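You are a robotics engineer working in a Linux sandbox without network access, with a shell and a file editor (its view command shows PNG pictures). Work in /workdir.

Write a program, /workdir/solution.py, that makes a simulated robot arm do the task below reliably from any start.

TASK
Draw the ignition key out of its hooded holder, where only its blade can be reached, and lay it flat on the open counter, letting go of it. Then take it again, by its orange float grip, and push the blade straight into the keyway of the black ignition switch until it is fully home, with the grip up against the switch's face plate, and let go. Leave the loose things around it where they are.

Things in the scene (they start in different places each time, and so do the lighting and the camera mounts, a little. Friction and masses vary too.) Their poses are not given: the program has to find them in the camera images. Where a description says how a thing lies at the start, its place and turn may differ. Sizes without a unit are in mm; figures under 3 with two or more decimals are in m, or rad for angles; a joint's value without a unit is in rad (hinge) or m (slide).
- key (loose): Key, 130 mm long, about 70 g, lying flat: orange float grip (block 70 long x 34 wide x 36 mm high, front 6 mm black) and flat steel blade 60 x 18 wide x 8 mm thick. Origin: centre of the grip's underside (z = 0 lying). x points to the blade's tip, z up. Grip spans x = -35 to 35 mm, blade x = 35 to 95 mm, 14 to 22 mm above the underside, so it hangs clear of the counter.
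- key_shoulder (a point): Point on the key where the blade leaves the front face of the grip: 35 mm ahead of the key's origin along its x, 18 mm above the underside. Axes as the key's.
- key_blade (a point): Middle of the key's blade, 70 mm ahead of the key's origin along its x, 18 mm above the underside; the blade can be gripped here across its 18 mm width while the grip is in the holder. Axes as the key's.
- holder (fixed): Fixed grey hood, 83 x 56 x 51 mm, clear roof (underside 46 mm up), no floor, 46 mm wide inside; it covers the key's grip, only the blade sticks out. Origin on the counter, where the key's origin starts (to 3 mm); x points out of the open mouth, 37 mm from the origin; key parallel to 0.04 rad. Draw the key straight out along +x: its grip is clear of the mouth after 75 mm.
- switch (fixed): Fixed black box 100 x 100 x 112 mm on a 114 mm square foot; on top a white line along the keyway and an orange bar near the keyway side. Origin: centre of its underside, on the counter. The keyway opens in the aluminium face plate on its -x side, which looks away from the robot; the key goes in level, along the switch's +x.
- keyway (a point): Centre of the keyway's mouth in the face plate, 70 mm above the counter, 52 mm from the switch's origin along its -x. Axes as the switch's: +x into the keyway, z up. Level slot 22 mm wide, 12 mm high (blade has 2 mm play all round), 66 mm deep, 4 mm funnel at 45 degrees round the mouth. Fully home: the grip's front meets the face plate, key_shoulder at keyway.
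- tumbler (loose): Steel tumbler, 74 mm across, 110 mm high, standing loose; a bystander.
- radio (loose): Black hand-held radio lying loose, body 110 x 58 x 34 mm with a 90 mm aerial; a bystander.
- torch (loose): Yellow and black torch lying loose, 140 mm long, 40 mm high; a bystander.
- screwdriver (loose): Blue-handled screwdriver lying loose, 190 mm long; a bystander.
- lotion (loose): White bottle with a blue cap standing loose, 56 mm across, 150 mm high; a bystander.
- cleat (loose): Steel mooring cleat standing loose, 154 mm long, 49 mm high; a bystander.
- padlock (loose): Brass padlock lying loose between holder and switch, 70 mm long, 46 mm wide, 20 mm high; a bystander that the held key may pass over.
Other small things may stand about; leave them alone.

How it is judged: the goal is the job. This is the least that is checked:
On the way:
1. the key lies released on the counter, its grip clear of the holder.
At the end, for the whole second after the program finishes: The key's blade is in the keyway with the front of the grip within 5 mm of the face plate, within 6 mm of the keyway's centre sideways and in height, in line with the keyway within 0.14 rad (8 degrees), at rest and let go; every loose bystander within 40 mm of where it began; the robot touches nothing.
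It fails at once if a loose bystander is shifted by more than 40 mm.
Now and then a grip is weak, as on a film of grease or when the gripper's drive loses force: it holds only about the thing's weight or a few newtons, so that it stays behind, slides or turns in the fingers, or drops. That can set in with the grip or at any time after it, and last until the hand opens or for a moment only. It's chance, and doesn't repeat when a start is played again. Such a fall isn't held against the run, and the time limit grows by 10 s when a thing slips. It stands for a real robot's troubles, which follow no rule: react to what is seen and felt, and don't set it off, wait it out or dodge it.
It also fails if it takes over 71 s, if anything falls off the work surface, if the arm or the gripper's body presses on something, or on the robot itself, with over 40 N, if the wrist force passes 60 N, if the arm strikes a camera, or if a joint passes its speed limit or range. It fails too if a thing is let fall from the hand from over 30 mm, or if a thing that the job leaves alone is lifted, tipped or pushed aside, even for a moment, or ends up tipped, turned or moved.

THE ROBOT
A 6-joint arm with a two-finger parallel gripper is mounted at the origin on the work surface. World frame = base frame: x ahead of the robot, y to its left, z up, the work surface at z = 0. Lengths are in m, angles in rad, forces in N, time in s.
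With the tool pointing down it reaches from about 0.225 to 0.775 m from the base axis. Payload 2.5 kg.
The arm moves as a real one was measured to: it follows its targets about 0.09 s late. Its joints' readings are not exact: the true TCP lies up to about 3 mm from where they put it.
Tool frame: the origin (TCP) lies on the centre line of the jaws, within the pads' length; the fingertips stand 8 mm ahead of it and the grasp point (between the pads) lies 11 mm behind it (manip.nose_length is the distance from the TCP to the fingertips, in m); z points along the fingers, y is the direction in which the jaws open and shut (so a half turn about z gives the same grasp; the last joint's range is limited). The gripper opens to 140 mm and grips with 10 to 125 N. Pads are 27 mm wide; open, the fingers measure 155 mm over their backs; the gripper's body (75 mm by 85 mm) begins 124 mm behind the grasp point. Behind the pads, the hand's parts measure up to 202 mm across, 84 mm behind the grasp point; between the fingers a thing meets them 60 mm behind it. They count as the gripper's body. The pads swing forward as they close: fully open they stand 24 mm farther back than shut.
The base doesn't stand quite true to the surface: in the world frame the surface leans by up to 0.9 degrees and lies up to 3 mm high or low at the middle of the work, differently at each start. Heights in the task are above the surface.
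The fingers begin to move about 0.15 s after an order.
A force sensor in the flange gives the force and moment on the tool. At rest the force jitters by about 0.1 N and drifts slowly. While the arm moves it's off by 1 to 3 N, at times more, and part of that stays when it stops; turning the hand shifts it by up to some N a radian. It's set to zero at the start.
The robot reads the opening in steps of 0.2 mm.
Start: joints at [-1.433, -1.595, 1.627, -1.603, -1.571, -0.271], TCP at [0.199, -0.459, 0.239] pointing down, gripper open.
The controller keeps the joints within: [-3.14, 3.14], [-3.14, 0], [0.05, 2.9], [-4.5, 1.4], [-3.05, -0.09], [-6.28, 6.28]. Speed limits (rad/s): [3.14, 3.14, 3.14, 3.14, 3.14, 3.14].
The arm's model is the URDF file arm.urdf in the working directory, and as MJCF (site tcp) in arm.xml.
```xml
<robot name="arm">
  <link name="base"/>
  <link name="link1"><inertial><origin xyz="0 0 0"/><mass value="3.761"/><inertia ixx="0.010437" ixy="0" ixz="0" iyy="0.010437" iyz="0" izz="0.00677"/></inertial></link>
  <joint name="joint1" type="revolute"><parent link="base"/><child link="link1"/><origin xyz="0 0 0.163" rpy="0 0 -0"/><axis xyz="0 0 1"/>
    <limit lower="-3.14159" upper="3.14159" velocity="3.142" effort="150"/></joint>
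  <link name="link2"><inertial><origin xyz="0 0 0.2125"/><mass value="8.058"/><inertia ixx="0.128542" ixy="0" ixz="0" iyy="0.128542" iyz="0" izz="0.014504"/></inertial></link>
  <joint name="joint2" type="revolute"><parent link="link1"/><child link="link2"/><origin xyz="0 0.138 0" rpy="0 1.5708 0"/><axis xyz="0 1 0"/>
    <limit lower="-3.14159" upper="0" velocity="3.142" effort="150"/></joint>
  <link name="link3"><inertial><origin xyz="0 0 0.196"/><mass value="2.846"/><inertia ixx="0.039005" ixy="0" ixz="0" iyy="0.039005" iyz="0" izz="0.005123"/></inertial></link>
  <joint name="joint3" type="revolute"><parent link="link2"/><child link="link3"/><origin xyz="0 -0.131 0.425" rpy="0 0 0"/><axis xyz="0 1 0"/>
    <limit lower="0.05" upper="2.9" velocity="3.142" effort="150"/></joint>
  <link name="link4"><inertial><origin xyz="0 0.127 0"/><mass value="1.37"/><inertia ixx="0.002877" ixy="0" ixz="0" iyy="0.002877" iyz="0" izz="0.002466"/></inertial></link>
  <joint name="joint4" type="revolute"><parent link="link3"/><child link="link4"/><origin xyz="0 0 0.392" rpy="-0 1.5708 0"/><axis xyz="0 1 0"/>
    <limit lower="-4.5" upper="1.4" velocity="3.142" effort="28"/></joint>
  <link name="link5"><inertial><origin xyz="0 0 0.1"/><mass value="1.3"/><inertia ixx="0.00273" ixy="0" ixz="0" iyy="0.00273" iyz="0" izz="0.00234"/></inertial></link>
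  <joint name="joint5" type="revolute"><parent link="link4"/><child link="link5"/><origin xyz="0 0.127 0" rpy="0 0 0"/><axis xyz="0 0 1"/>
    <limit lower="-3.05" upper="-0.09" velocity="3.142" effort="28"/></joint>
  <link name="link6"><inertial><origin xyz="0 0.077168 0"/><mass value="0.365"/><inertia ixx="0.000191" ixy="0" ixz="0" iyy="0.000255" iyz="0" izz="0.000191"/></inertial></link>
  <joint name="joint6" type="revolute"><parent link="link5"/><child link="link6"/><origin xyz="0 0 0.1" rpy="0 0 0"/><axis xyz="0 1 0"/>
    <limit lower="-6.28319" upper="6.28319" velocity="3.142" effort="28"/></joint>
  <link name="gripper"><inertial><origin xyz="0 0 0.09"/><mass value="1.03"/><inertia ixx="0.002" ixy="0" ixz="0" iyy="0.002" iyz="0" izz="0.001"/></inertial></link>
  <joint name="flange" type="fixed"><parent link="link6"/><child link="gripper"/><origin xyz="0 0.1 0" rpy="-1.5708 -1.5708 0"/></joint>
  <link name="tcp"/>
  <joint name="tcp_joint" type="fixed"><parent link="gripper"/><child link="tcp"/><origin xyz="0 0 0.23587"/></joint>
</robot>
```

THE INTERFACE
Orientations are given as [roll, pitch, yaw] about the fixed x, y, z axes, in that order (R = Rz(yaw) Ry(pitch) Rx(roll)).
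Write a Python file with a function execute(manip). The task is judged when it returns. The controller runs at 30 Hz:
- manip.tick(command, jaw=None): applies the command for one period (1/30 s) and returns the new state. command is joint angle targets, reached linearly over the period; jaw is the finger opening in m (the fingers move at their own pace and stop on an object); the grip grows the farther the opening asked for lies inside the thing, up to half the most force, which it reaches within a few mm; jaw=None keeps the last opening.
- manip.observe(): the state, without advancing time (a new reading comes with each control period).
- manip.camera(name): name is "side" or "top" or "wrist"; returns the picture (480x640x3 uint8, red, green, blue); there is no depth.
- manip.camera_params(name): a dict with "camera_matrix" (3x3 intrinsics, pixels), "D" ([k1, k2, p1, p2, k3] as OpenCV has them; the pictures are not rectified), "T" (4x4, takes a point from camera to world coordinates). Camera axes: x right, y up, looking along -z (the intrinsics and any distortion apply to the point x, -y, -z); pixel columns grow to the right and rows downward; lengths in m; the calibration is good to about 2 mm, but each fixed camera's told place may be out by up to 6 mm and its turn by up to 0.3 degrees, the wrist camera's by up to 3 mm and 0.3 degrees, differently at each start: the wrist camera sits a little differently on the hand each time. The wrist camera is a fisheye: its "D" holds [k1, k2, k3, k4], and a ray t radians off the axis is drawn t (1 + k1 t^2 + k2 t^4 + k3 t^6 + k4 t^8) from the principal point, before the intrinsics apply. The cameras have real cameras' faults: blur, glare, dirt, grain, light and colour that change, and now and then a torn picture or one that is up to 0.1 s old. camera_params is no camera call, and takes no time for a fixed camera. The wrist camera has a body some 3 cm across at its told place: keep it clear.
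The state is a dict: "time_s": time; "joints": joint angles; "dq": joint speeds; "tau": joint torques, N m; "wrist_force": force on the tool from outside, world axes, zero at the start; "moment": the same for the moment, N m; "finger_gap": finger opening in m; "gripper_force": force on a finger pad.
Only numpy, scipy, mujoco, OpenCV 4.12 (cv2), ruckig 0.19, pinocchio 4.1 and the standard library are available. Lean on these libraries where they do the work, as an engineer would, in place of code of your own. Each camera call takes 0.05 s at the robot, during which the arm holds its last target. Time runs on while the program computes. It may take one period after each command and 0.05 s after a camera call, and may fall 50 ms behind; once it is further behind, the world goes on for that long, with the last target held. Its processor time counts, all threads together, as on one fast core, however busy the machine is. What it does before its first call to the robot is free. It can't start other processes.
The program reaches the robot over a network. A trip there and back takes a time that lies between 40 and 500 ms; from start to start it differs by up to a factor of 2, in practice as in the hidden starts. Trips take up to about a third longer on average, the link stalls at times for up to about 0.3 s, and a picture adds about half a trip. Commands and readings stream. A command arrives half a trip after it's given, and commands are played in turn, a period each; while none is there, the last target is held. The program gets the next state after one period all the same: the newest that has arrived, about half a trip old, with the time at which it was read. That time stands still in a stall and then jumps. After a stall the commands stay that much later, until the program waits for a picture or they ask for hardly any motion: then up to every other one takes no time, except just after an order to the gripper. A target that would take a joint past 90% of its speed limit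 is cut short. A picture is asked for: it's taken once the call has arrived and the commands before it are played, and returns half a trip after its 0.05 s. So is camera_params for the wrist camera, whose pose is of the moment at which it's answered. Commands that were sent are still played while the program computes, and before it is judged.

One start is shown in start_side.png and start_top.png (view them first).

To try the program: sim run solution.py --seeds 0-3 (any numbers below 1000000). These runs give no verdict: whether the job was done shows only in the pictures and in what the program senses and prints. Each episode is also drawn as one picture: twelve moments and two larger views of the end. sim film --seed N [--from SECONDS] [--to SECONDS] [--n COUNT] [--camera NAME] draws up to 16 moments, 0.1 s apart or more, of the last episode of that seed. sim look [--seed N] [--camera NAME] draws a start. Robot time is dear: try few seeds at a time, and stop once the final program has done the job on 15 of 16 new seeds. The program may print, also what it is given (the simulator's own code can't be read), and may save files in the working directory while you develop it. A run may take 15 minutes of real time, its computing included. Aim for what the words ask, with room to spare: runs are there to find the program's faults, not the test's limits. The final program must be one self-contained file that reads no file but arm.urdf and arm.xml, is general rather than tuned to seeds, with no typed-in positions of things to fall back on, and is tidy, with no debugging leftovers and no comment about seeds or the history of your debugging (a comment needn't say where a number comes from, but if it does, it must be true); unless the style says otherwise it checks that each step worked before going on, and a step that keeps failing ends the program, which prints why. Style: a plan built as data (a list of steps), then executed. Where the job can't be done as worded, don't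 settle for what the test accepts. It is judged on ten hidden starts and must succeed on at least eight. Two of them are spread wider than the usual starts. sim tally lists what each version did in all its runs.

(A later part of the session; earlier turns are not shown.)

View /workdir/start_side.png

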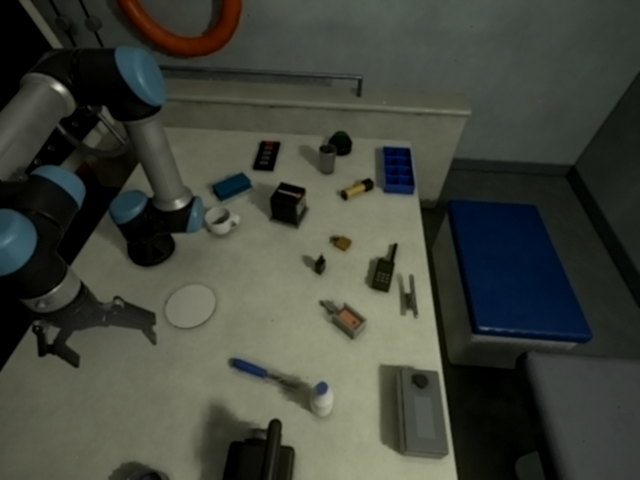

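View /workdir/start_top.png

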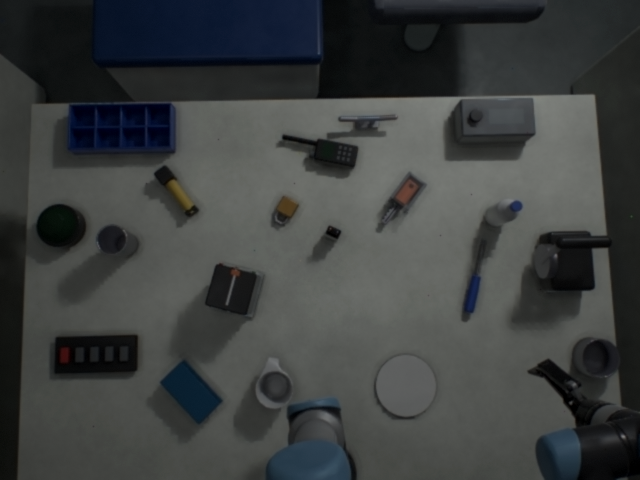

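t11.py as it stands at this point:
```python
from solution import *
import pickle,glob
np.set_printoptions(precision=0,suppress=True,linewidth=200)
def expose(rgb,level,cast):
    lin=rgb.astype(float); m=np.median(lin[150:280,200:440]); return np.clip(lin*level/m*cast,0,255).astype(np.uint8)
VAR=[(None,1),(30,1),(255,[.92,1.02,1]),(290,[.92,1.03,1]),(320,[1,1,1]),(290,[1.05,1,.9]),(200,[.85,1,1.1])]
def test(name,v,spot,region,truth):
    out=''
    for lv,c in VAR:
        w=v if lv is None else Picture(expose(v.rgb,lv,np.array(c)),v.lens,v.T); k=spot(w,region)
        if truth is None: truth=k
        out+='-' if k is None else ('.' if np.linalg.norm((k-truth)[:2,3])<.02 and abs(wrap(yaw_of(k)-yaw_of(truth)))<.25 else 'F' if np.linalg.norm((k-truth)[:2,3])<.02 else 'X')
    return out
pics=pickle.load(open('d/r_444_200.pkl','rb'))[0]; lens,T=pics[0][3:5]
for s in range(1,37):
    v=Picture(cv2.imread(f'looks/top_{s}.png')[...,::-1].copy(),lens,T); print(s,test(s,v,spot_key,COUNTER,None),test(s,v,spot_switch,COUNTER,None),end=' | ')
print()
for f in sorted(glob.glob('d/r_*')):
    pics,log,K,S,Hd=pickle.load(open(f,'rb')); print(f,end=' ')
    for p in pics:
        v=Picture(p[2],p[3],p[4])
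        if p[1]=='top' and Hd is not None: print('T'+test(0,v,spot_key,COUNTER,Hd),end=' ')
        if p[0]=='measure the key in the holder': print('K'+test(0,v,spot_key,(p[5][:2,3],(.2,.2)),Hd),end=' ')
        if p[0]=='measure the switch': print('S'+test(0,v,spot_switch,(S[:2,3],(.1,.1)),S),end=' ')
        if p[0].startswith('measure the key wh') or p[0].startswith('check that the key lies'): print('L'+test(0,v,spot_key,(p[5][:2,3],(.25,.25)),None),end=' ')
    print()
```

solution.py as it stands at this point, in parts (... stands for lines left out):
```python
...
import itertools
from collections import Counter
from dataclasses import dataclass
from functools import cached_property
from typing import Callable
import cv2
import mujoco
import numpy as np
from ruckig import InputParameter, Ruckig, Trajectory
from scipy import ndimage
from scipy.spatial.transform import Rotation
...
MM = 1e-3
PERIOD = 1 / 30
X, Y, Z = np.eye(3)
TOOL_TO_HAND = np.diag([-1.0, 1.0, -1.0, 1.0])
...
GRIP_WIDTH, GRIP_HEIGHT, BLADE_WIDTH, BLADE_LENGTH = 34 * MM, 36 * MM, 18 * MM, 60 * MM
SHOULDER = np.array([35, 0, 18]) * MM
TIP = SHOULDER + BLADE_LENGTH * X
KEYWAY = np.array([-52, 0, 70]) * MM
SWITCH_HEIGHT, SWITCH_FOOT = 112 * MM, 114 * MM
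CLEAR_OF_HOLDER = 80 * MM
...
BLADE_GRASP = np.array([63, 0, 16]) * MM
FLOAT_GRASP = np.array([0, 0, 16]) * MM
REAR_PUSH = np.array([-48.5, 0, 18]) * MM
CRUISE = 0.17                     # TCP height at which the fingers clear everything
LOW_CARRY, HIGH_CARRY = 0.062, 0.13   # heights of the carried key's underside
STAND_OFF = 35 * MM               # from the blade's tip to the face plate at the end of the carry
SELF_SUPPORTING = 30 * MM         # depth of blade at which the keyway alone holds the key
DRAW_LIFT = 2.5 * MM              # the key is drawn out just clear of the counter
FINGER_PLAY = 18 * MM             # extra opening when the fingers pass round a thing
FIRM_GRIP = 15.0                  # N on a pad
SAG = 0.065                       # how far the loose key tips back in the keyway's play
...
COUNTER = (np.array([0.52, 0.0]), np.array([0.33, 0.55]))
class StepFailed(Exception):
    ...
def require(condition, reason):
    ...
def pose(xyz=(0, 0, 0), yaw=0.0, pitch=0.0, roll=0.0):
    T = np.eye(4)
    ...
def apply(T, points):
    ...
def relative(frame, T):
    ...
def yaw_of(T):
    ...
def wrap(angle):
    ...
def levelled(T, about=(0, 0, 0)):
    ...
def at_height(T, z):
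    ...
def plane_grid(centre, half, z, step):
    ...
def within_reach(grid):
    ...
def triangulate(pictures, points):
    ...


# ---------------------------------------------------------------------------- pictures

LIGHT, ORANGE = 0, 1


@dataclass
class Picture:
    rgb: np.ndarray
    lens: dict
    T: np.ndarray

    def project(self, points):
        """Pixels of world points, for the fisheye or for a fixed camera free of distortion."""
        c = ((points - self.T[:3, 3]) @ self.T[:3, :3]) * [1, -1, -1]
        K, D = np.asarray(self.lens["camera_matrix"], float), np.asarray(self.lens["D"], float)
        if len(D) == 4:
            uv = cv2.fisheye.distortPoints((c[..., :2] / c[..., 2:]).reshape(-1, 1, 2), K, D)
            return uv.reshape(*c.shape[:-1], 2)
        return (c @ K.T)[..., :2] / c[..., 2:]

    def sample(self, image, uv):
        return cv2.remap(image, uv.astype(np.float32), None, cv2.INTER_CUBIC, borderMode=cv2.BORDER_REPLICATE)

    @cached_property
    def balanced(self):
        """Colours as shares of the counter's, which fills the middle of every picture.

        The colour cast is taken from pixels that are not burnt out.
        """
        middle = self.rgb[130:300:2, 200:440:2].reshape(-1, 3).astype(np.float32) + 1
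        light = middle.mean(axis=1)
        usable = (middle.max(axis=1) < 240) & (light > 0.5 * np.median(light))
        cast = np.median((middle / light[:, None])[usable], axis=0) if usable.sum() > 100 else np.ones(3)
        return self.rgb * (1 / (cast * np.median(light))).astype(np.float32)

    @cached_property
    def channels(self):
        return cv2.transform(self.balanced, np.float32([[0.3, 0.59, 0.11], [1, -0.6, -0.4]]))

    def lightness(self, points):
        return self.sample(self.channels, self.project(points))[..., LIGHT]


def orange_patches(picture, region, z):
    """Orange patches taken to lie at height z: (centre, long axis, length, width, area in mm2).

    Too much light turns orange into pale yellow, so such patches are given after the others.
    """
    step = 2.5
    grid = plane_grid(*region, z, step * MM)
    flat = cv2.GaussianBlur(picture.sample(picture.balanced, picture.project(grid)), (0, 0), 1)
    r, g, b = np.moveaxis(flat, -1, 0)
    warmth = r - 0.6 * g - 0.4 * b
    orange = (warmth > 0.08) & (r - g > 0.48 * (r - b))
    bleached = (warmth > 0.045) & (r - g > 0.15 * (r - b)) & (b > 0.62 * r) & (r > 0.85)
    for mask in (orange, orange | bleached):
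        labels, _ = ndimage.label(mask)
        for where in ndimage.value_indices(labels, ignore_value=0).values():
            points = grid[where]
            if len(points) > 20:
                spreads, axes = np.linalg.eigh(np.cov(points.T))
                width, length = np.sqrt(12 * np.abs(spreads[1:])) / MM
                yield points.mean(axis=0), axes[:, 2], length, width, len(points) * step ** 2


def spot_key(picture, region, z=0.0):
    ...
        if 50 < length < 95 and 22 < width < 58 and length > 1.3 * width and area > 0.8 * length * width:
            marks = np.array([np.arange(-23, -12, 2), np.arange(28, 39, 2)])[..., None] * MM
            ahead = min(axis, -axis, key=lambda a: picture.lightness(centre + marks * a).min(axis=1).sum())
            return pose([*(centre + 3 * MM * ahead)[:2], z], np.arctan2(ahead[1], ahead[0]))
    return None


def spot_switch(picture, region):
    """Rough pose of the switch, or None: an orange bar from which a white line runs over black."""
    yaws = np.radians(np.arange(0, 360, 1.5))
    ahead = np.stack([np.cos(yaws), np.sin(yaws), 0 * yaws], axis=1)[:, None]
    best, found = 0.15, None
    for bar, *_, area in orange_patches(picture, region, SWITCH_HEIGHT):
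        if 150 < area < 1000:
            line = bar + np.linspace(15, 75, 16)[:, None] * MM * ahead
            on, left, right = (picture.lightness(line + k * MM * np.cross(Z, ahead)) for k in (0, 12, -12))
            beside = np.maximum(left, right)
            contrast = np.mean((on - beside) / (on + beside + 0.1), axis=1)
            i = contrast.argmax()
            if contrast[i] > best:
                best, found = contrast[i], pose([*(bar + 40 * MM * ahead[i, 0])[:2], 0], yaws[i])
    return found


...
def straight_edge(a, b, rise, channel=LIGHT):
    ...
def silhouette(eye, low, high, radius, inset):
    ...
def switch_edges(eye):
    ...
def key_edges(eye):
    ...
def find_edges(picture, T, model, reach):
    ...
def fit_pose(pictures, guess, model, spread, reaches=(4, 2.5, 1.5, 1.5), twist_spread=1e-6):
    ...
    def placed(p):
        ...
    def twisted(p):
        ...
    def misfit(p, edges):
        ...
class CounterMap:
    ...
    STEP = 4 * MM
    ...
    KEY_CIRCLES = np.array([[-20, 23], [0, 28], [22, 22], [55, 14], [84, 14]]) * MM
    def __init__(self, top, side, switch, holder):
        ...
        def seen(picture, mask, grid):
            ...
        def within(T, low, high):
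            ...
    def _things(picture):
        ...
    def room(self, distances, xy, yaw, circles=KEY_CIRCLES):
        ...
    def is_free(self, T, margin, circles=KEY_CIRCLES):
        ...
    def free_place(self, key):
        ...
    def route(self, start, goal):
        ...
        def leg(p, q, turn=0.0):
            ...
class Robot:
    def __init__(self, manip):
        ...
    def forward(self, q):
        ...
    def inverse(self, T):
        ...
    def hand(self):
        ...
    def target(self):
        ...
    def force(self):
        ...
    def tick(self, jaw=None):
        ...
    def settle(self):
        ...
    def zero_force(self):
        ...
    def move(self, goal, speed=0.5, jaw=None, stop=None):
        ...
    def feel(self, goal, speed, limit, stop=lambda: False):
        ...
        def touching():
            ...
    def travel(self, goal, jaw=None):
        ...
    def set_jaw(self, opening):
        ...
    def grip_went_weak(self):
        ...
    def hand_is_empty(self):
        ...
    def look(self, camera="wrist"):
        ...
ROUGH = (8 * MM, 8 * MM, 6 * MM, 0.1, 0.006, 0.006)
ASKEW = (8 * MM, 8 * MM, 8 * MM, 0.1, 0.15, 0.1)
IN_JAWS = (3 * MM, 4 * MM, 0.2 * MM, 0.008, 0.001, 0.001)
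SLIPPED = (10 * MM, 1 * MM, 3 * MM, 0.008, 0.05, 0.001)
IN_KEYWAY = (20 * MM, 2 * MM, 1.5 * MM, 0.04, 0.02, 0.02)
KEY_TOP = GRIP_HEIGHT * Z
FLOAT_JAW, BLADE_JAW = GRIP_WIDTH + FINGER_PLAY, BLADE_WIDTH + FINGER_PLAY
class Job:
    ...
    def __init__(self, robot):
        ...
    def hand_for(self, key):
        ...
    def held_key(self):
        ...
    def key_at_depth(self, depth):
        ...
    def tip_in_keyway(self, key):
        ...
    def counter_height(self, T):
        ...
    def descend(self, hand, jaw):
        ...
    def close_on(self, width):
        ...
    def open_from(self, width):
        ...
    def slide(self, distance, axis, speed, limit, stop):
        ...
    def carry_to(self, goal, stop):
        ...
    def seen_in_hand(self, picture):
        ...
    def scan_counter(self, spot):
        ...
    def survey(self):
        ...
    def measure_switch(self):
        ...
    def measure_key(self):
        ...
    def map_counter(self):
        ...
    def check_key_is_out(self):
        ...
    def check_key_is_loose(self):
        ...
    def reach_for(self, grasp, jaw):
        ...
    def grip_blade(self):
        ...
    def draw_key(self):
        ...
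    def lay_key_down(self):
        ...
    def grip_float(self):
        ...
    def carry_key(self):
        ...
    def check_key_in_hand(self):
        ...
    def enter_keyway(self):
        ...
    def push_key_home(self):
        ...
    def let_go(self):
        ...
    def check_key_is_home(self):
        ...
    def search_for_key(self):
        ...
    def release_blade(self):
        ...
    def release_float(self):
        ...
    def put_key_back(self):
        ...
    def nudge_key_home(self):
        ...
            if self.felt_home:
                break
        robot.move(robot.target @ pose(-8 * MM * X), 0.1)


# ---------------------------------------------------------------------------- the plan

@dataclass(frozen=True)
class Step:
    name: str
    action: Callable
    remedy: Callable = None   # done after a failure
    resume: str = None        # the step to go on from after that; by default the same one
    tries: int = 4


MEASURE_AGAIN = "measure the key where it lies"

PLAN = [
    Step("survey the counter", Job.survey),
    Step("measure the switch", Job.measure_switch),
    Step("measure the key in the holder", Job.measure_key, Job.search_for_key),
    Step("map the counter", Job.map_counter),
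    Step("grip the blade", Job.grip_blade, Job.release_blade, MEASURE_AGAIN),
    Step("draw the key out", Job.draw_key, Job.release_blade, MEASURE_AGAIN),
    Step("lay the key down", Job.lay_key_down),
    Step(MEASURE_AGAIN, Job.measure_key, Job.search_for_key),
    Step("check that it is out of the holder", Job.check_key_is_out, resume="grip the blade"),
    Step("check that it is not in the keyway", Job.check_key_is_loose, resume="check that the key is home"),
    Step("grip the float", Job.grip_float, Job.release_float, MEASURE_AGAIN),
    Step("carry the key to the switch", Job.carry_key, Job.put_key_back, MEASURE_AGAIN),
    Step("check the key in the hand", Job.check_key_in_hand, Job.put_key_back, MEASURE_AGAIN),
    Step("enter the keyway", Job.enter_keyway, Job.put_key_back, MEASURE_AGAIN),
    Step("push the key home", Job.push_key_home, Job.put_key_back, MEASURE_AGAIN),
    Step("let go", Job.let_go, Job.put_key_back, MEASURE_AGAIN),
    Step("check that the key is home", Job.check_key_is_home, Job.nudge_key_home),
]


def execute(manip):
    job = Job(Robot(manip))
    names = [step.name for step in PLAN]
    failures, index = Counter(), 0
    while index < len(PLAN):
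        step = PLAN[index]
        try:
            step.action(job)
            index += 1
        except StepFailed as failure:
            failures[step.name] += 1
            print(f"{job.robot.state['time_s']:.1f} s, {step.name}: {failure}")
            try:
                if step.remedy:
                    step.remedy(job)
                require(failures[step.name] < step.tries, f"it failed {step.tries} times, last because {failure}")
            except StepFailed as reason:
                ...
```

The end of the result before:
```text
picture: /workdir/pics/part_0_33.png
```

```bash
cd /workdir; cat > ed4.py <<'E'
exec(open('edlib.py').read())
rep('''        return self.rgb * (1 / (cast * np.median(light))).astype(np.float32)
''','''        shares = self.rgb * (1 / (cast * np.median(light))).astype(np.float32)
        burnt = np.maximum(self.rgb[..., 1], self.rgb[..., 2]) > 247
        shares[burnt] = shares[burnt].mean(axis=1, keepdims=True)
        return shares
''')
rep("The colour cast is taken from pixels that are not burnt out.","The colour cast is taken from pixels that are not burnt out; those that are count as grey.")
rep("    warmth = r - 0.6 * g - 0.4 * b\n","    warmth = (r - 0.6 * g - 0.4 * b) * (g > b)\n")
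done()
E
python3 ed4.py; sed -i "s/        out+='-' if/        if k is not None and np.linalg.norm((k-truth)[:2,3])>.02: print('<',lv,1e3*k[:2,3],'>',end='')\n        out+='-' if/" t11.py; python3 t11.py
```

View /workdir/pics/part_0_33.png

```text
1 ...---. ....... | 2 ....... ....... | 3 ....-.. ....... | 4 ....... ....... | < 30 [ 256. -387.] >< 255 [ 647. -276.] >< 290 [ 648. -276.] >< 290 [ 648. -275.] >< 200 [ 648. -275.] >5 .XXX-XX ....... | 6 .....-. ....... | 7 ....... ....... | 8 ....... ....... | 9 ...---. ....... | 10 ....... ....... | 11 ...---. ....... | 12 ....-.. ....... | 13 ....... ....... | 14 ....-.. ....... | 15 ....... ....... | 16 ...---. ....... | 17 ....... ....... | 18 ....-.. ....... | 19 ....... ....... | 20 ....... ....... | 21 ....... ....... | 22 ....... ....... | 23 ....--. ....... | 24 ....-.. ....... | 25 ...---. ....... | 26 ....... ....... | 27 ....... ....... | 28 ....... ....... | 29 ....... ....... | 30 ....... ....... | 31 ....... ....... | 32 ....... ....... | 33 ....... ....... | 34 ....... ....... | 35 ....... ....... | 36 ....... ....... | 
d/r_396_302.pkl T....... S....... S....... S....... K....... K....... L....... L....... 
d/r_425_205.pkl T....... S....... S....... S....... K....... K....... L....... L....... 
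d/r_444_200.pkl T-.----. T...---. S....... S....... S....... K....... K....... L.....-. L....... 
d/r_485_240.pkl T...---. S....... S....... S....... K....... K....... L....... L....... 
d/r_509_176.pkl T....... S....... S....... S....... K....... K....... L....... L....... 
d/r_560_201.pkl S....... S....... S....... K.-..-.- K.-..-.- K.-..... K.-....- K.-....- K....-.. K.-....- K.-....- K.-....- K-------
```

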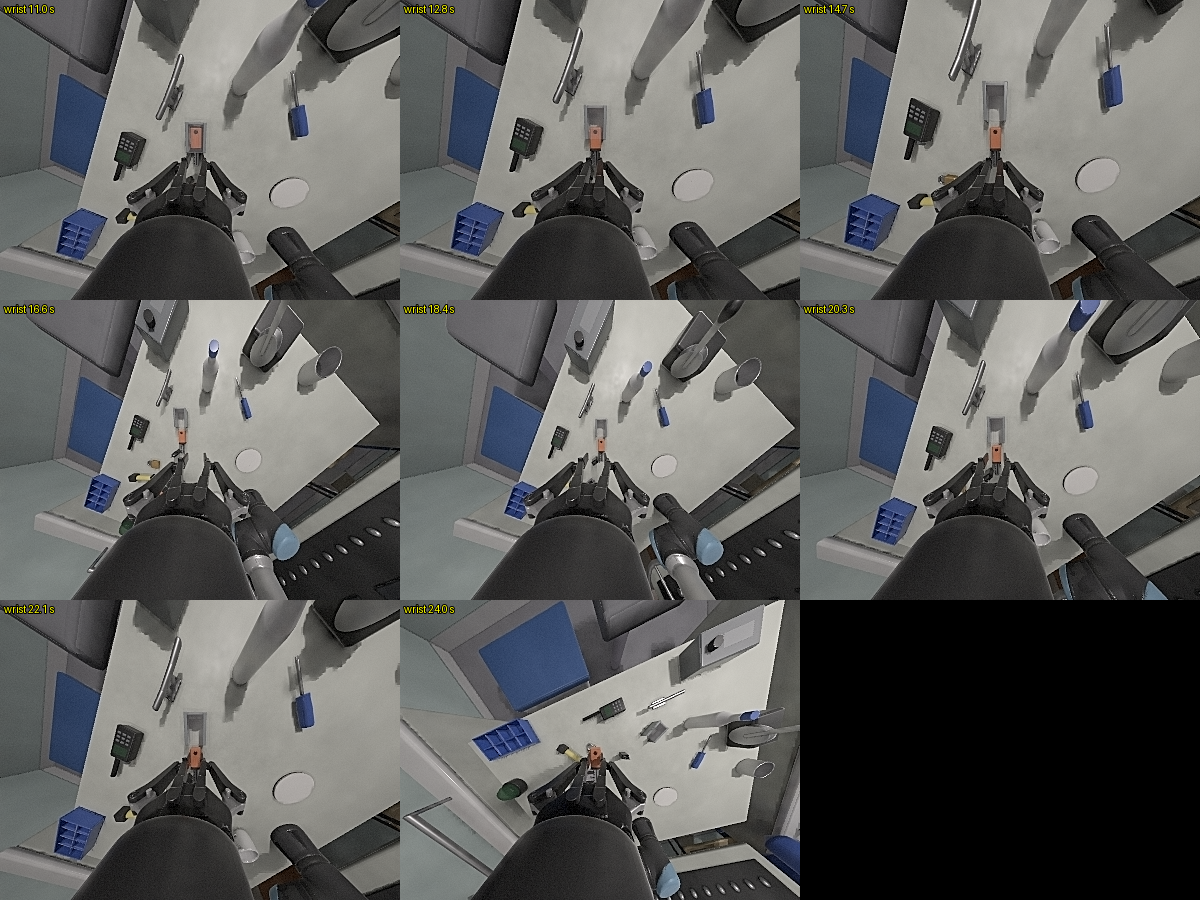

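```bash
cd /workdir; cat > ed5.py <<'E'
exec(open('edlib.py').read())
between('def orange_patches','def spot_switch','''@dataclass
class Patch:
    centre: np.ndarray
    axis: np.ndarray
    length: float   # mm
    width: float    # mm
    area: float     # mm2
    warmth: float


def orange_patches(picture, region, z):
    """Orange patches, taken to lie at height z, and those that too much light may have bleached."""
    step = 2.5
    grid = plane_grid(*region, z, step * MM)
    flat = cv2.GaussianBlur(picture.sample(picture.balanced, picture.project(grid)), (0, 0), 1)
    r, g, b = np.moveaxis(flat, -1, 0)
    warmth = (r - 0.6 * g - 0.4 * b) * (g > b)
    orange = (warmth > 0.08) & (r - g > 0.48 * (r - b))
    bleached = (warmth > 0.045) & (r - g > 0.15 * (r - b)) & (b > 0.62 * r) & (r > 0.85)
    for mask in (orange & (warmth > 0.2), orange, orange | bleached):
        labels, _ = ndimage.label(mask)
        for where in ndimage.value_indices(labels, ignore_value=0).values():
            points = grid[where]
            if len(points) > 20:
                spreads, axes = np.linalg.eigh(np.cov(points.T))
                width, length = np.sqrt(12 * np.abs(spreads[1:])) / MM
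                yield Patch(points.mean(axis=0), axes[:, 2], length, width, len(points) * step ** 2,
                            warmth[where].mean())


def spot_key(picture, region, z=0.0):
    """Rough pose of the key, or None: an oblong orange patch, dark at its front end and at the dot."""
    grips = [p for p in orange_patches(picture, region, z + GRIP_HEIGHT)
             if 50 < p.length < 95 and 22 < p.width < 58 and p.length > 1.3 * p.width
             and p.area > 0.8 * p.length * p.width]
    if not grips:
        return None
    grip = max(grips, key=lambda p: p.warmth)
    marks = np.array([np.arange(-23, -12, 2), np.arange(28, 39, 2)])[..., None] * MM
    ahead = min(grip.axis, -grip.axis, key=lambda a: picture.lightness(grip.centre + marks * a).min(axis=1).sum())
    return pose([*(grip.centre + 3 * MM * ahead)[:2], z], np.arctan2(ahead[1], ahead[0]))


''')
rep('''    for bar, *_, area in orange_patches(picture, region, SWITCH_HEIGHT):
        if 150 < area < 1000:
''','''    for patch in orange_patches(picture, region, SWITCH_HEIGHT):
        if 150 < patch.area < 1000:
            bar = patch.centre
''')
done()
E
python3 ed5.py; python3 t11.py
cat > drop.py <<'E'
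# emulate trouble: (step, seconds into it, jaw) -- lasts until the program opens the hand
_t=Robot.tick; ST={}
def tick2(s,jaw=None):
    tag,delay,j=EMU[int(REC['job'].switch[1,3]*1e4)%len(EMU)] if 'emu' not in ST and 'job' in REC and REC['job'].counter else ST.get('emu',(None,0,0))
    if tag: ST['emu']=(tag,delay,j)
    if tag and REC['tag'].startswith(tag) and 't0' not in ST: ST['t0']=s.state['time_s']
    if 't0' in ST and 'over' not in ST and s.state['time_s']>ST['t0']+delay:
        if 'on' not in ST: ST['on']=s.state['time_s']; print('    EMU',ST['emu'],ST['on'],desc(s.hand))
        want=s.jaw if jaw is None else jaw
        if want>0.04: ST['over']=1
        else:
            _t(s,j if j<.034 or s.state['time_s']<ST['on']+0.45 else want); s.jaw=want; return
    _t(s,jaw)
Robot.tick=tick2
E
(cat solution.py dbg.py; echo "EMU=[('carry',1.2,.036)]"; cat drop.py) > dev.py; sim run dev.py --seeds 35-38
```

```text
1 ...---. ....... | 2 ....... ....... | 3 ....-.. ....... | 4 ....... ....... | 5 ....-.. ....... | 6 .....-. ....... | 7 ....... ....... | 8 ....... ....... | 9 ...---. ....... | 10 ....... ....... | 11 ...---. ....... | 12 ....-.. ....... | 13 ....... ....... | 14 ....-.. ....... | 15 ....... ....... | 16 ...---. ....... | 17 ....... ....... | 18 ....-.. ....... | 19 ....... ....... | 20 ....... ....... | 21 ....... ....... | 22 ....... ....... | 23 ....--. ....... | 24 ....-.. ....... | 25 ...---. ....... | 26 ....... ....... | 27 ....... ....... | 28 ....... ....... | 29 ....... ....... | 30 ....... ....... | 31 ....... ....... | 32 ....... ....... | 33 ....... ....... | 34 ....... ....... | 35 ....... ....... | 36 ....... ....... | 
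d/r_396_302.pkl T....... S....... S....... S....... K....... K....... L....... L....... 
d/r_425_205.pkl T....... S....... S....... S....... K....... K....... L....... L....... 
d/r_444_200.pkl T-.----. T...---. S....... S....... S....... K....... K....... L.....-. L....... 
d/r_485_240.pkl T...---. S....... S....... S....... K....... K....... L....... L....... 
d/r_509_176.pkl T....... S....... S....... S....... K....... K....... L....... L....... 
d/r_560_201.pkl S....... S....... S....... K.-..-.- K.-..-.- K.-..... K.-....- K.-....- K....-.. K.-....- K.-....- K.-....- K------- 
seed 35: stopped at 71.00 s: out of time (71.0 s, 0.38 s of it while the program computed)
  peaks (forces smoothed over 0.04 s; joint_speed as a share of its limit): {'wrist_N': 16.73, 'joint_speed': 0.45}
  printed:
        fit measure the switch [561.3 202.6   1.   -0.5   0.1 168.3] tw 5.9 share 0.95
        fit measure the key in the [ 523.9 -248.2   -1.9    0.1   -0.   144. ] tw 0.0 share 0.73
        fit grip the blade [ 523.5 -248.7   -1.5    0.3   -0.   143.5] tw 0.0 share 0.73
        fit measure the key where  [ 440.1 -185.2   -2.5   -0.1    0.   141.8] tw 0.0 share 0.98
        fit grip the float [ 439.1 -186.5   -1.7   -0.2    0.1  145. ] tw 0.0 share 0.92
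        fit grip the float [ 438.7 -187.    -1.4    0.     0.1  145.2] tw -0.0 share 0.81
        route 0.062 [(438, -186), (508, 53), (708, 93), (739, 165)]
        EMU ('carry', 1.2, 0.036) 23.5583 [ 450.1 -148.8   78.8    0.    -0.   148.7]
    23.8 s, carry the key to the switch: the grip went weak on the way
        fit measure the key where  [510.5  -3.1  35.5  -2.3  -3.5 151.5] tw 0.0 share 0.48
        fit grip the float [509.    0.   39.8  -6.5  -9.4 152.2] tw 0.0 share 0.30
    29.8 s, grip the float: only 30% of the key's edges fit
        fit measure the key where  [505.4 -10.4  -3.9   0.5   4.2 149.9] tw 0.0 share 0.28
    32.9 s, measure the key where it lies: only 28% of the key's edges fit
        fit measure the key where  [506.   -8.1   0.1  -4.8   1.2 151.1] tw 0.0 share 0.36
    35.9 s, measure the key where it lies: only 36% of the key's edges fit
        fit measure the key where  [510.9  -3.7  34.1  -0.2  -2.5 149.5] tw 0.0 share 0.52
        fit grip the float [509.8  -2.   37.2  -1.8  -5.5 150.3] tw 0.0 share 0.36
    40.5 s, grip the float: only 36% of the key's edges fit
        fit measure the key where  [508.6  -5.3  -1.3 -11.2   3.7 149.8] tw 0.0 share 0.44
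    43.5 s, measure the key where it lies: only 44% of the key's edges fit
        fit measure the key where  [504.5  -2.1   3.8 -12.   -6.7 150.7] tw 0.0 share 0.56
        fit grip the float [504.3  -3.5  -2.1  -7.1  -4.1 150.8] tw 0.0 share 0.50
        fit grip the float [504.8  -9.9  -2.1  -0.    0.1 151. ] tw -0.0 share 0.58
        route 0.13 [(504, -9), (534, 70), (694, 70), (739, 165)]
        fit check the key in the h [ -0.4   1.2 -16.6  -0.    0.4   0.3] tw -0.0 share 0.69
        fit check the key in the h [  0.7   1.  -17.5   0.   -1.    0.2] tw -0.0 share 0.61
    The blade met the face plate: trying beside it.
    The blade met the face plate: trying beside it.
    The blade met the face plate: trying beside it.
    The blade met the face plate: trying beside it.
    The blade met the face plate: trying beside it.
    66.2 s, enter the keyway: the blade does not find the keyway
        route 0.13 [(740, 170), (650, 310)]
    survey counter 0.6/1N | measure switch 5.4/6N | measure key the 8.0/4N | grip blade 11.8/5N | draw key 13.6/5N | lay key 15.1/10N | measure key it 18.1/4N | grip float 22.3/9N | carry key the 23.8/9N | measure key it 28.2/3N | grip float 29.8/4N | measure key it 32.9/4N | measure key it 35.9/3N | measure key it 38.9/4N | grip float 40.5/4N | measure key it 43.5/5N | measure key it 46.5/5N | grip float 50.6/5N | carry key the 54.9/8N | check key the 55.4/2N | enter keyway 66.2/17N
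    d/r_561_201.pkl final short -95.4
seed 36: ran (46.9 s, 0.17 s of it while the program computed)
  peaks (forces smoothed over 0.04 s; joint_speed as a share of its limit): {'wrist_N': 15.51, 'joint_speed': 0.55}
  printed:
        fit measure the switch [426.4 136.4   1.9  -0.3   0.3 176.7] tw 8.3 share 0.99
        fit measure the key in the [ 581.7 -205.9    2.8   -0.     0.   138.9] tw 0.0 share 0.72
        fit grip the blade [ 581.4 -206.     2.5   -0.1   -0.   138.5] tw 0.0 share 0.72
        fit measure the key where  [ 503.  -136.7    2.9   -0.    -0.   139.1] tw 0.0 share 1.00
        fit grip the float [ 502.4 -137.3    3.4   -0.    -0.   140.1] tw 0.0 share 0.97
        fit grip the float [ 501.7 -138.3    3.7   -0.     0.1  140.3] tw -0.0 share 0.91
        route 0.062 [(501, -138), (451, 21), (691, 61), (607, 125)]
        EMU ('carry', 1.2, 0.036) 23.1917 [489.7 -97.1  80.6   0.   -0.  149.3]
    23.5 s, carry the key to the switch: the grip went weak on the way
        fit measure the key where  [487.3 -12.5   3.7   2.5   0.9 124.6] tw 0.0 share 1.00
        fit grip the float [487.5 -12.6   3.1   2.    1.2 123.7] tw 0.0 share 1.00
        fit grip the float [487.5 -11.9   3.3  -0.    0.  123.9] tw -0.0 share 1.00
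        route 0.13 [(487, -11), (477, -11), (597, 68), (607, 125)]
        fit check the key in the h [  1.1   0.8 -16.4   0.   -1.3  -0.3] tw 0.0 share 0.91
        fit check the key in the h [  0.7   1.  -16.8  -0.   -0.6   0.2] tw -0.0 share 0.98
        fit let go [  0.8   0.9 -16.2   0.   -1.   -0.1] tw 0.0 share 0.86
        fit check that the key is  [514.4 131.9  50.4  -0.2  -3.7 177.3] tw -0.0 share 0.98
    The key is home after 45.6 s.
    survey counter 0.5/0N | measure switch 5.0/5N | measure key the 7.7/5N | grip blade 11.4/5N | draw key 13.3/4N | lay key 14.8/12N | measure key it 17.7/5N | grip float 22.0/8N | carry key the 23.5/8N | measure key it 28.5/7N | grip float 32.7/5N | carry key the 37.6/8N | check key the 38.1/1N | enter keyway 39.6/1N | push key 43.1/16N | let 44.1/3N | check the is 45.6/4N
    d/r_425_135.pkl final short 2.9
seed 37: ran (49.53 s, 0.31 s of it while the program computed)
  peaks (forces smoothed over 0.04 s; joint_speed as a share of its limit): {'wrist_N': 10.84, 'joint_speed': 0.48}
  printed:
        fit measure the switch [ 516.9  160.7   -3.9    0.     0.2 -173.6] tw 8.7 share 0.99
        fit measure the key in the [ 540.2 -179.6    1.4   -0.3    0.   134.5] tw 0.0 share 0.98
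        fit grip the blade [ 539.8 -179.7    1.7   -0.3   -0.   134.4] tw 0.0 share 0.80
        fit measure the key where  [ 467.6 -104.     0.9   -0.     0.   133.9] tw 0.0 share 1.00
        fit grip the float [ 467.2 -104.3   -0.2    0.     0.1  134. ] tw 0.0 share 1.00
        fit grip the float [ 467.7 -103.3    0.1   -0.     0.1  134.1] tw -0.0 share 0.97
        route 0.062 [(467, -103), (497, 16), (697, 96), (697, 180)]
        EMU ('carry', 1.2, 0.036) 22.8917 [471.9 -85.5  78.2   0.   -0.  142.2]
    23.2 s, carry the key to the switch: the grip went weak on the way
        fit measure the key where  [509.8 -37.2  -0.9   3.1   5.3 131.8] tw 0.0 share 0.89
        fit grip the float [509.5 -35.4  -0.5   0.8   2.8 132.4] tw 0.0 share 0.92
        fit grip the float [509.6 -33.3  -0.2  -0.    0.  132.4] tw 0.0 share 0.95
        route 0.062 [(509, -33), (459, 6), (699, 86), (697, 180)]
        fit check the key in the h [ -0.9  -0.8 -14.8  -0.    0.7  -0.2] tw 0.0 share 0.88
        fit check the key in the h [ -0.6  -0.7 -16.1  -0.    1.2  -0.1] tw 0.0 share 1.00
        fit let go [  0.4  -0.8 -16.1  -0.   -0.5   0.1] tw -0.0 share 0.86
        fit check that the key is  [ 604.5  171.7   44.1    0.    -3.7 -172.5] tw -0.0 share 0.97
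    The key is home after 48.1 s.
    survey counter 0.5/0N | measure switch 5.1/8N | measure key the 7.7/6N | grip blade 11.4/6N | draw key 13.2/5N | lay key 14.8/10N | measure key it 17.7/5N | grip float 21.7/6N | carry key the 23.2/8N | measure key it 27.8/5N | grip float 31.9/6N | carry key the 36.9/9N | check key the 37.2/1N | enter keyway 38.9/1N | push key 45.7/11N | let 46.7/3N | check the is 48.1/3N
    d/r_516_160.pkl final short 3.0
seed 38: ran (47.0 s, 0.72 s of it while the program computed)
  peaks (forces smoothed over 0.04 s; joint_speed as a share of its limit): {'wrist_N': 8.52, 'joint_speed': 0.59}
  printed:
        fit measure the switch [392.4 249.9  -2.3  -0.1   0.4 165.1] tw 11.0 share 0.99
        fit measure the key in the [ 509.7 -340.8    6.1    0.1    0.   125. ] tw 0.0 share 0.77
        fit grip the blade [ 509.2 -341.1    6.9    0.5    0.   124.5] tw 0.0 share 0.84
        fit measure the key where  [ 450.2 -254.3    4.    -0.1    0.   124.2] tw 0.0 share 1.00
        fit grip the float [ 449.9 -254.3    3.4   -0.3   -0.   123.8] tw 0.0 share 0.97
    The grip feels weak: taking it afresh.
        fit grip the float [ 449.7 -254.7    3.7   -0.     0.1  124. ] tw -0.0 share 0.81
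        route 0.062 [(449, -254), (567, 203)]
        EMU ('carry', 1.2, 0.036) 25.125 [ 454.4 -236.4   82.6    0.    -0.   125.4]
    25.4 s, carry the key to the switch: the grip went weak on the way
        fit measure the key where  [ 468.8 -154.     2.6   -3.2    4.2  142.6] tw 0.0 share 0.88
        fit grip the float [ 467.1 -152.6    3.8   -3.2    0.5  141.3] tw 0.0 share 0.89
        fit grip the float [ 465.5 -154.4    4.1   -0.     0.1  141.5] tw -0.0 share 0.83
        route 0.062 [(465, -154), (567, 203)]
        fit check the key in the h [  1.5   0.3 -17.3   0.   -1.2   0. ] tw -0.0 share 0.89
        fit check the key in the h [  0.9   0.3 -17.2   0.   -0.3   0.2] tw -0.0 share 0.84
        fit let go [  1.3   0.4 -16.9   0.   -1.1   0.2] tw -0.0 share 0.86
        fit check that the key is  [477.  227.1  46.6  -0.1  -3.7 166.1] tw -0.0 share 0.92
    The key is home after 45.6 s.
    survey counter 0.6/0N | measure switch 5.3/5N | measure key the 8.6/5N | grip blade 12.5/5N | draw key 14.4/5N | lay key 15.7/3N | measure key it 18.9/3N | grip float 23.9/33N | carry key the 25.4/7N | measure key it 29.8/5N | grip float 34.0/7N | carry key the 37.2/7N | check key the 37.6/1N | enter keyway 40.3/7N | push key 43.0/9N | let 44.1/4N | check the is 45.6/4N
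    d/r_391_249.pkl final short 2.5
seed 35 drawn, picture: /workdir/pics/film_17_35.png
seed 36 drawn, picture: /workdir/pics/film_17_36.png
seed 37 drawn, picture: /workdir/pics/film_17_37.png
seed 38 drawn, picture: /workdir/pics/film_17_38.png
4 run
```

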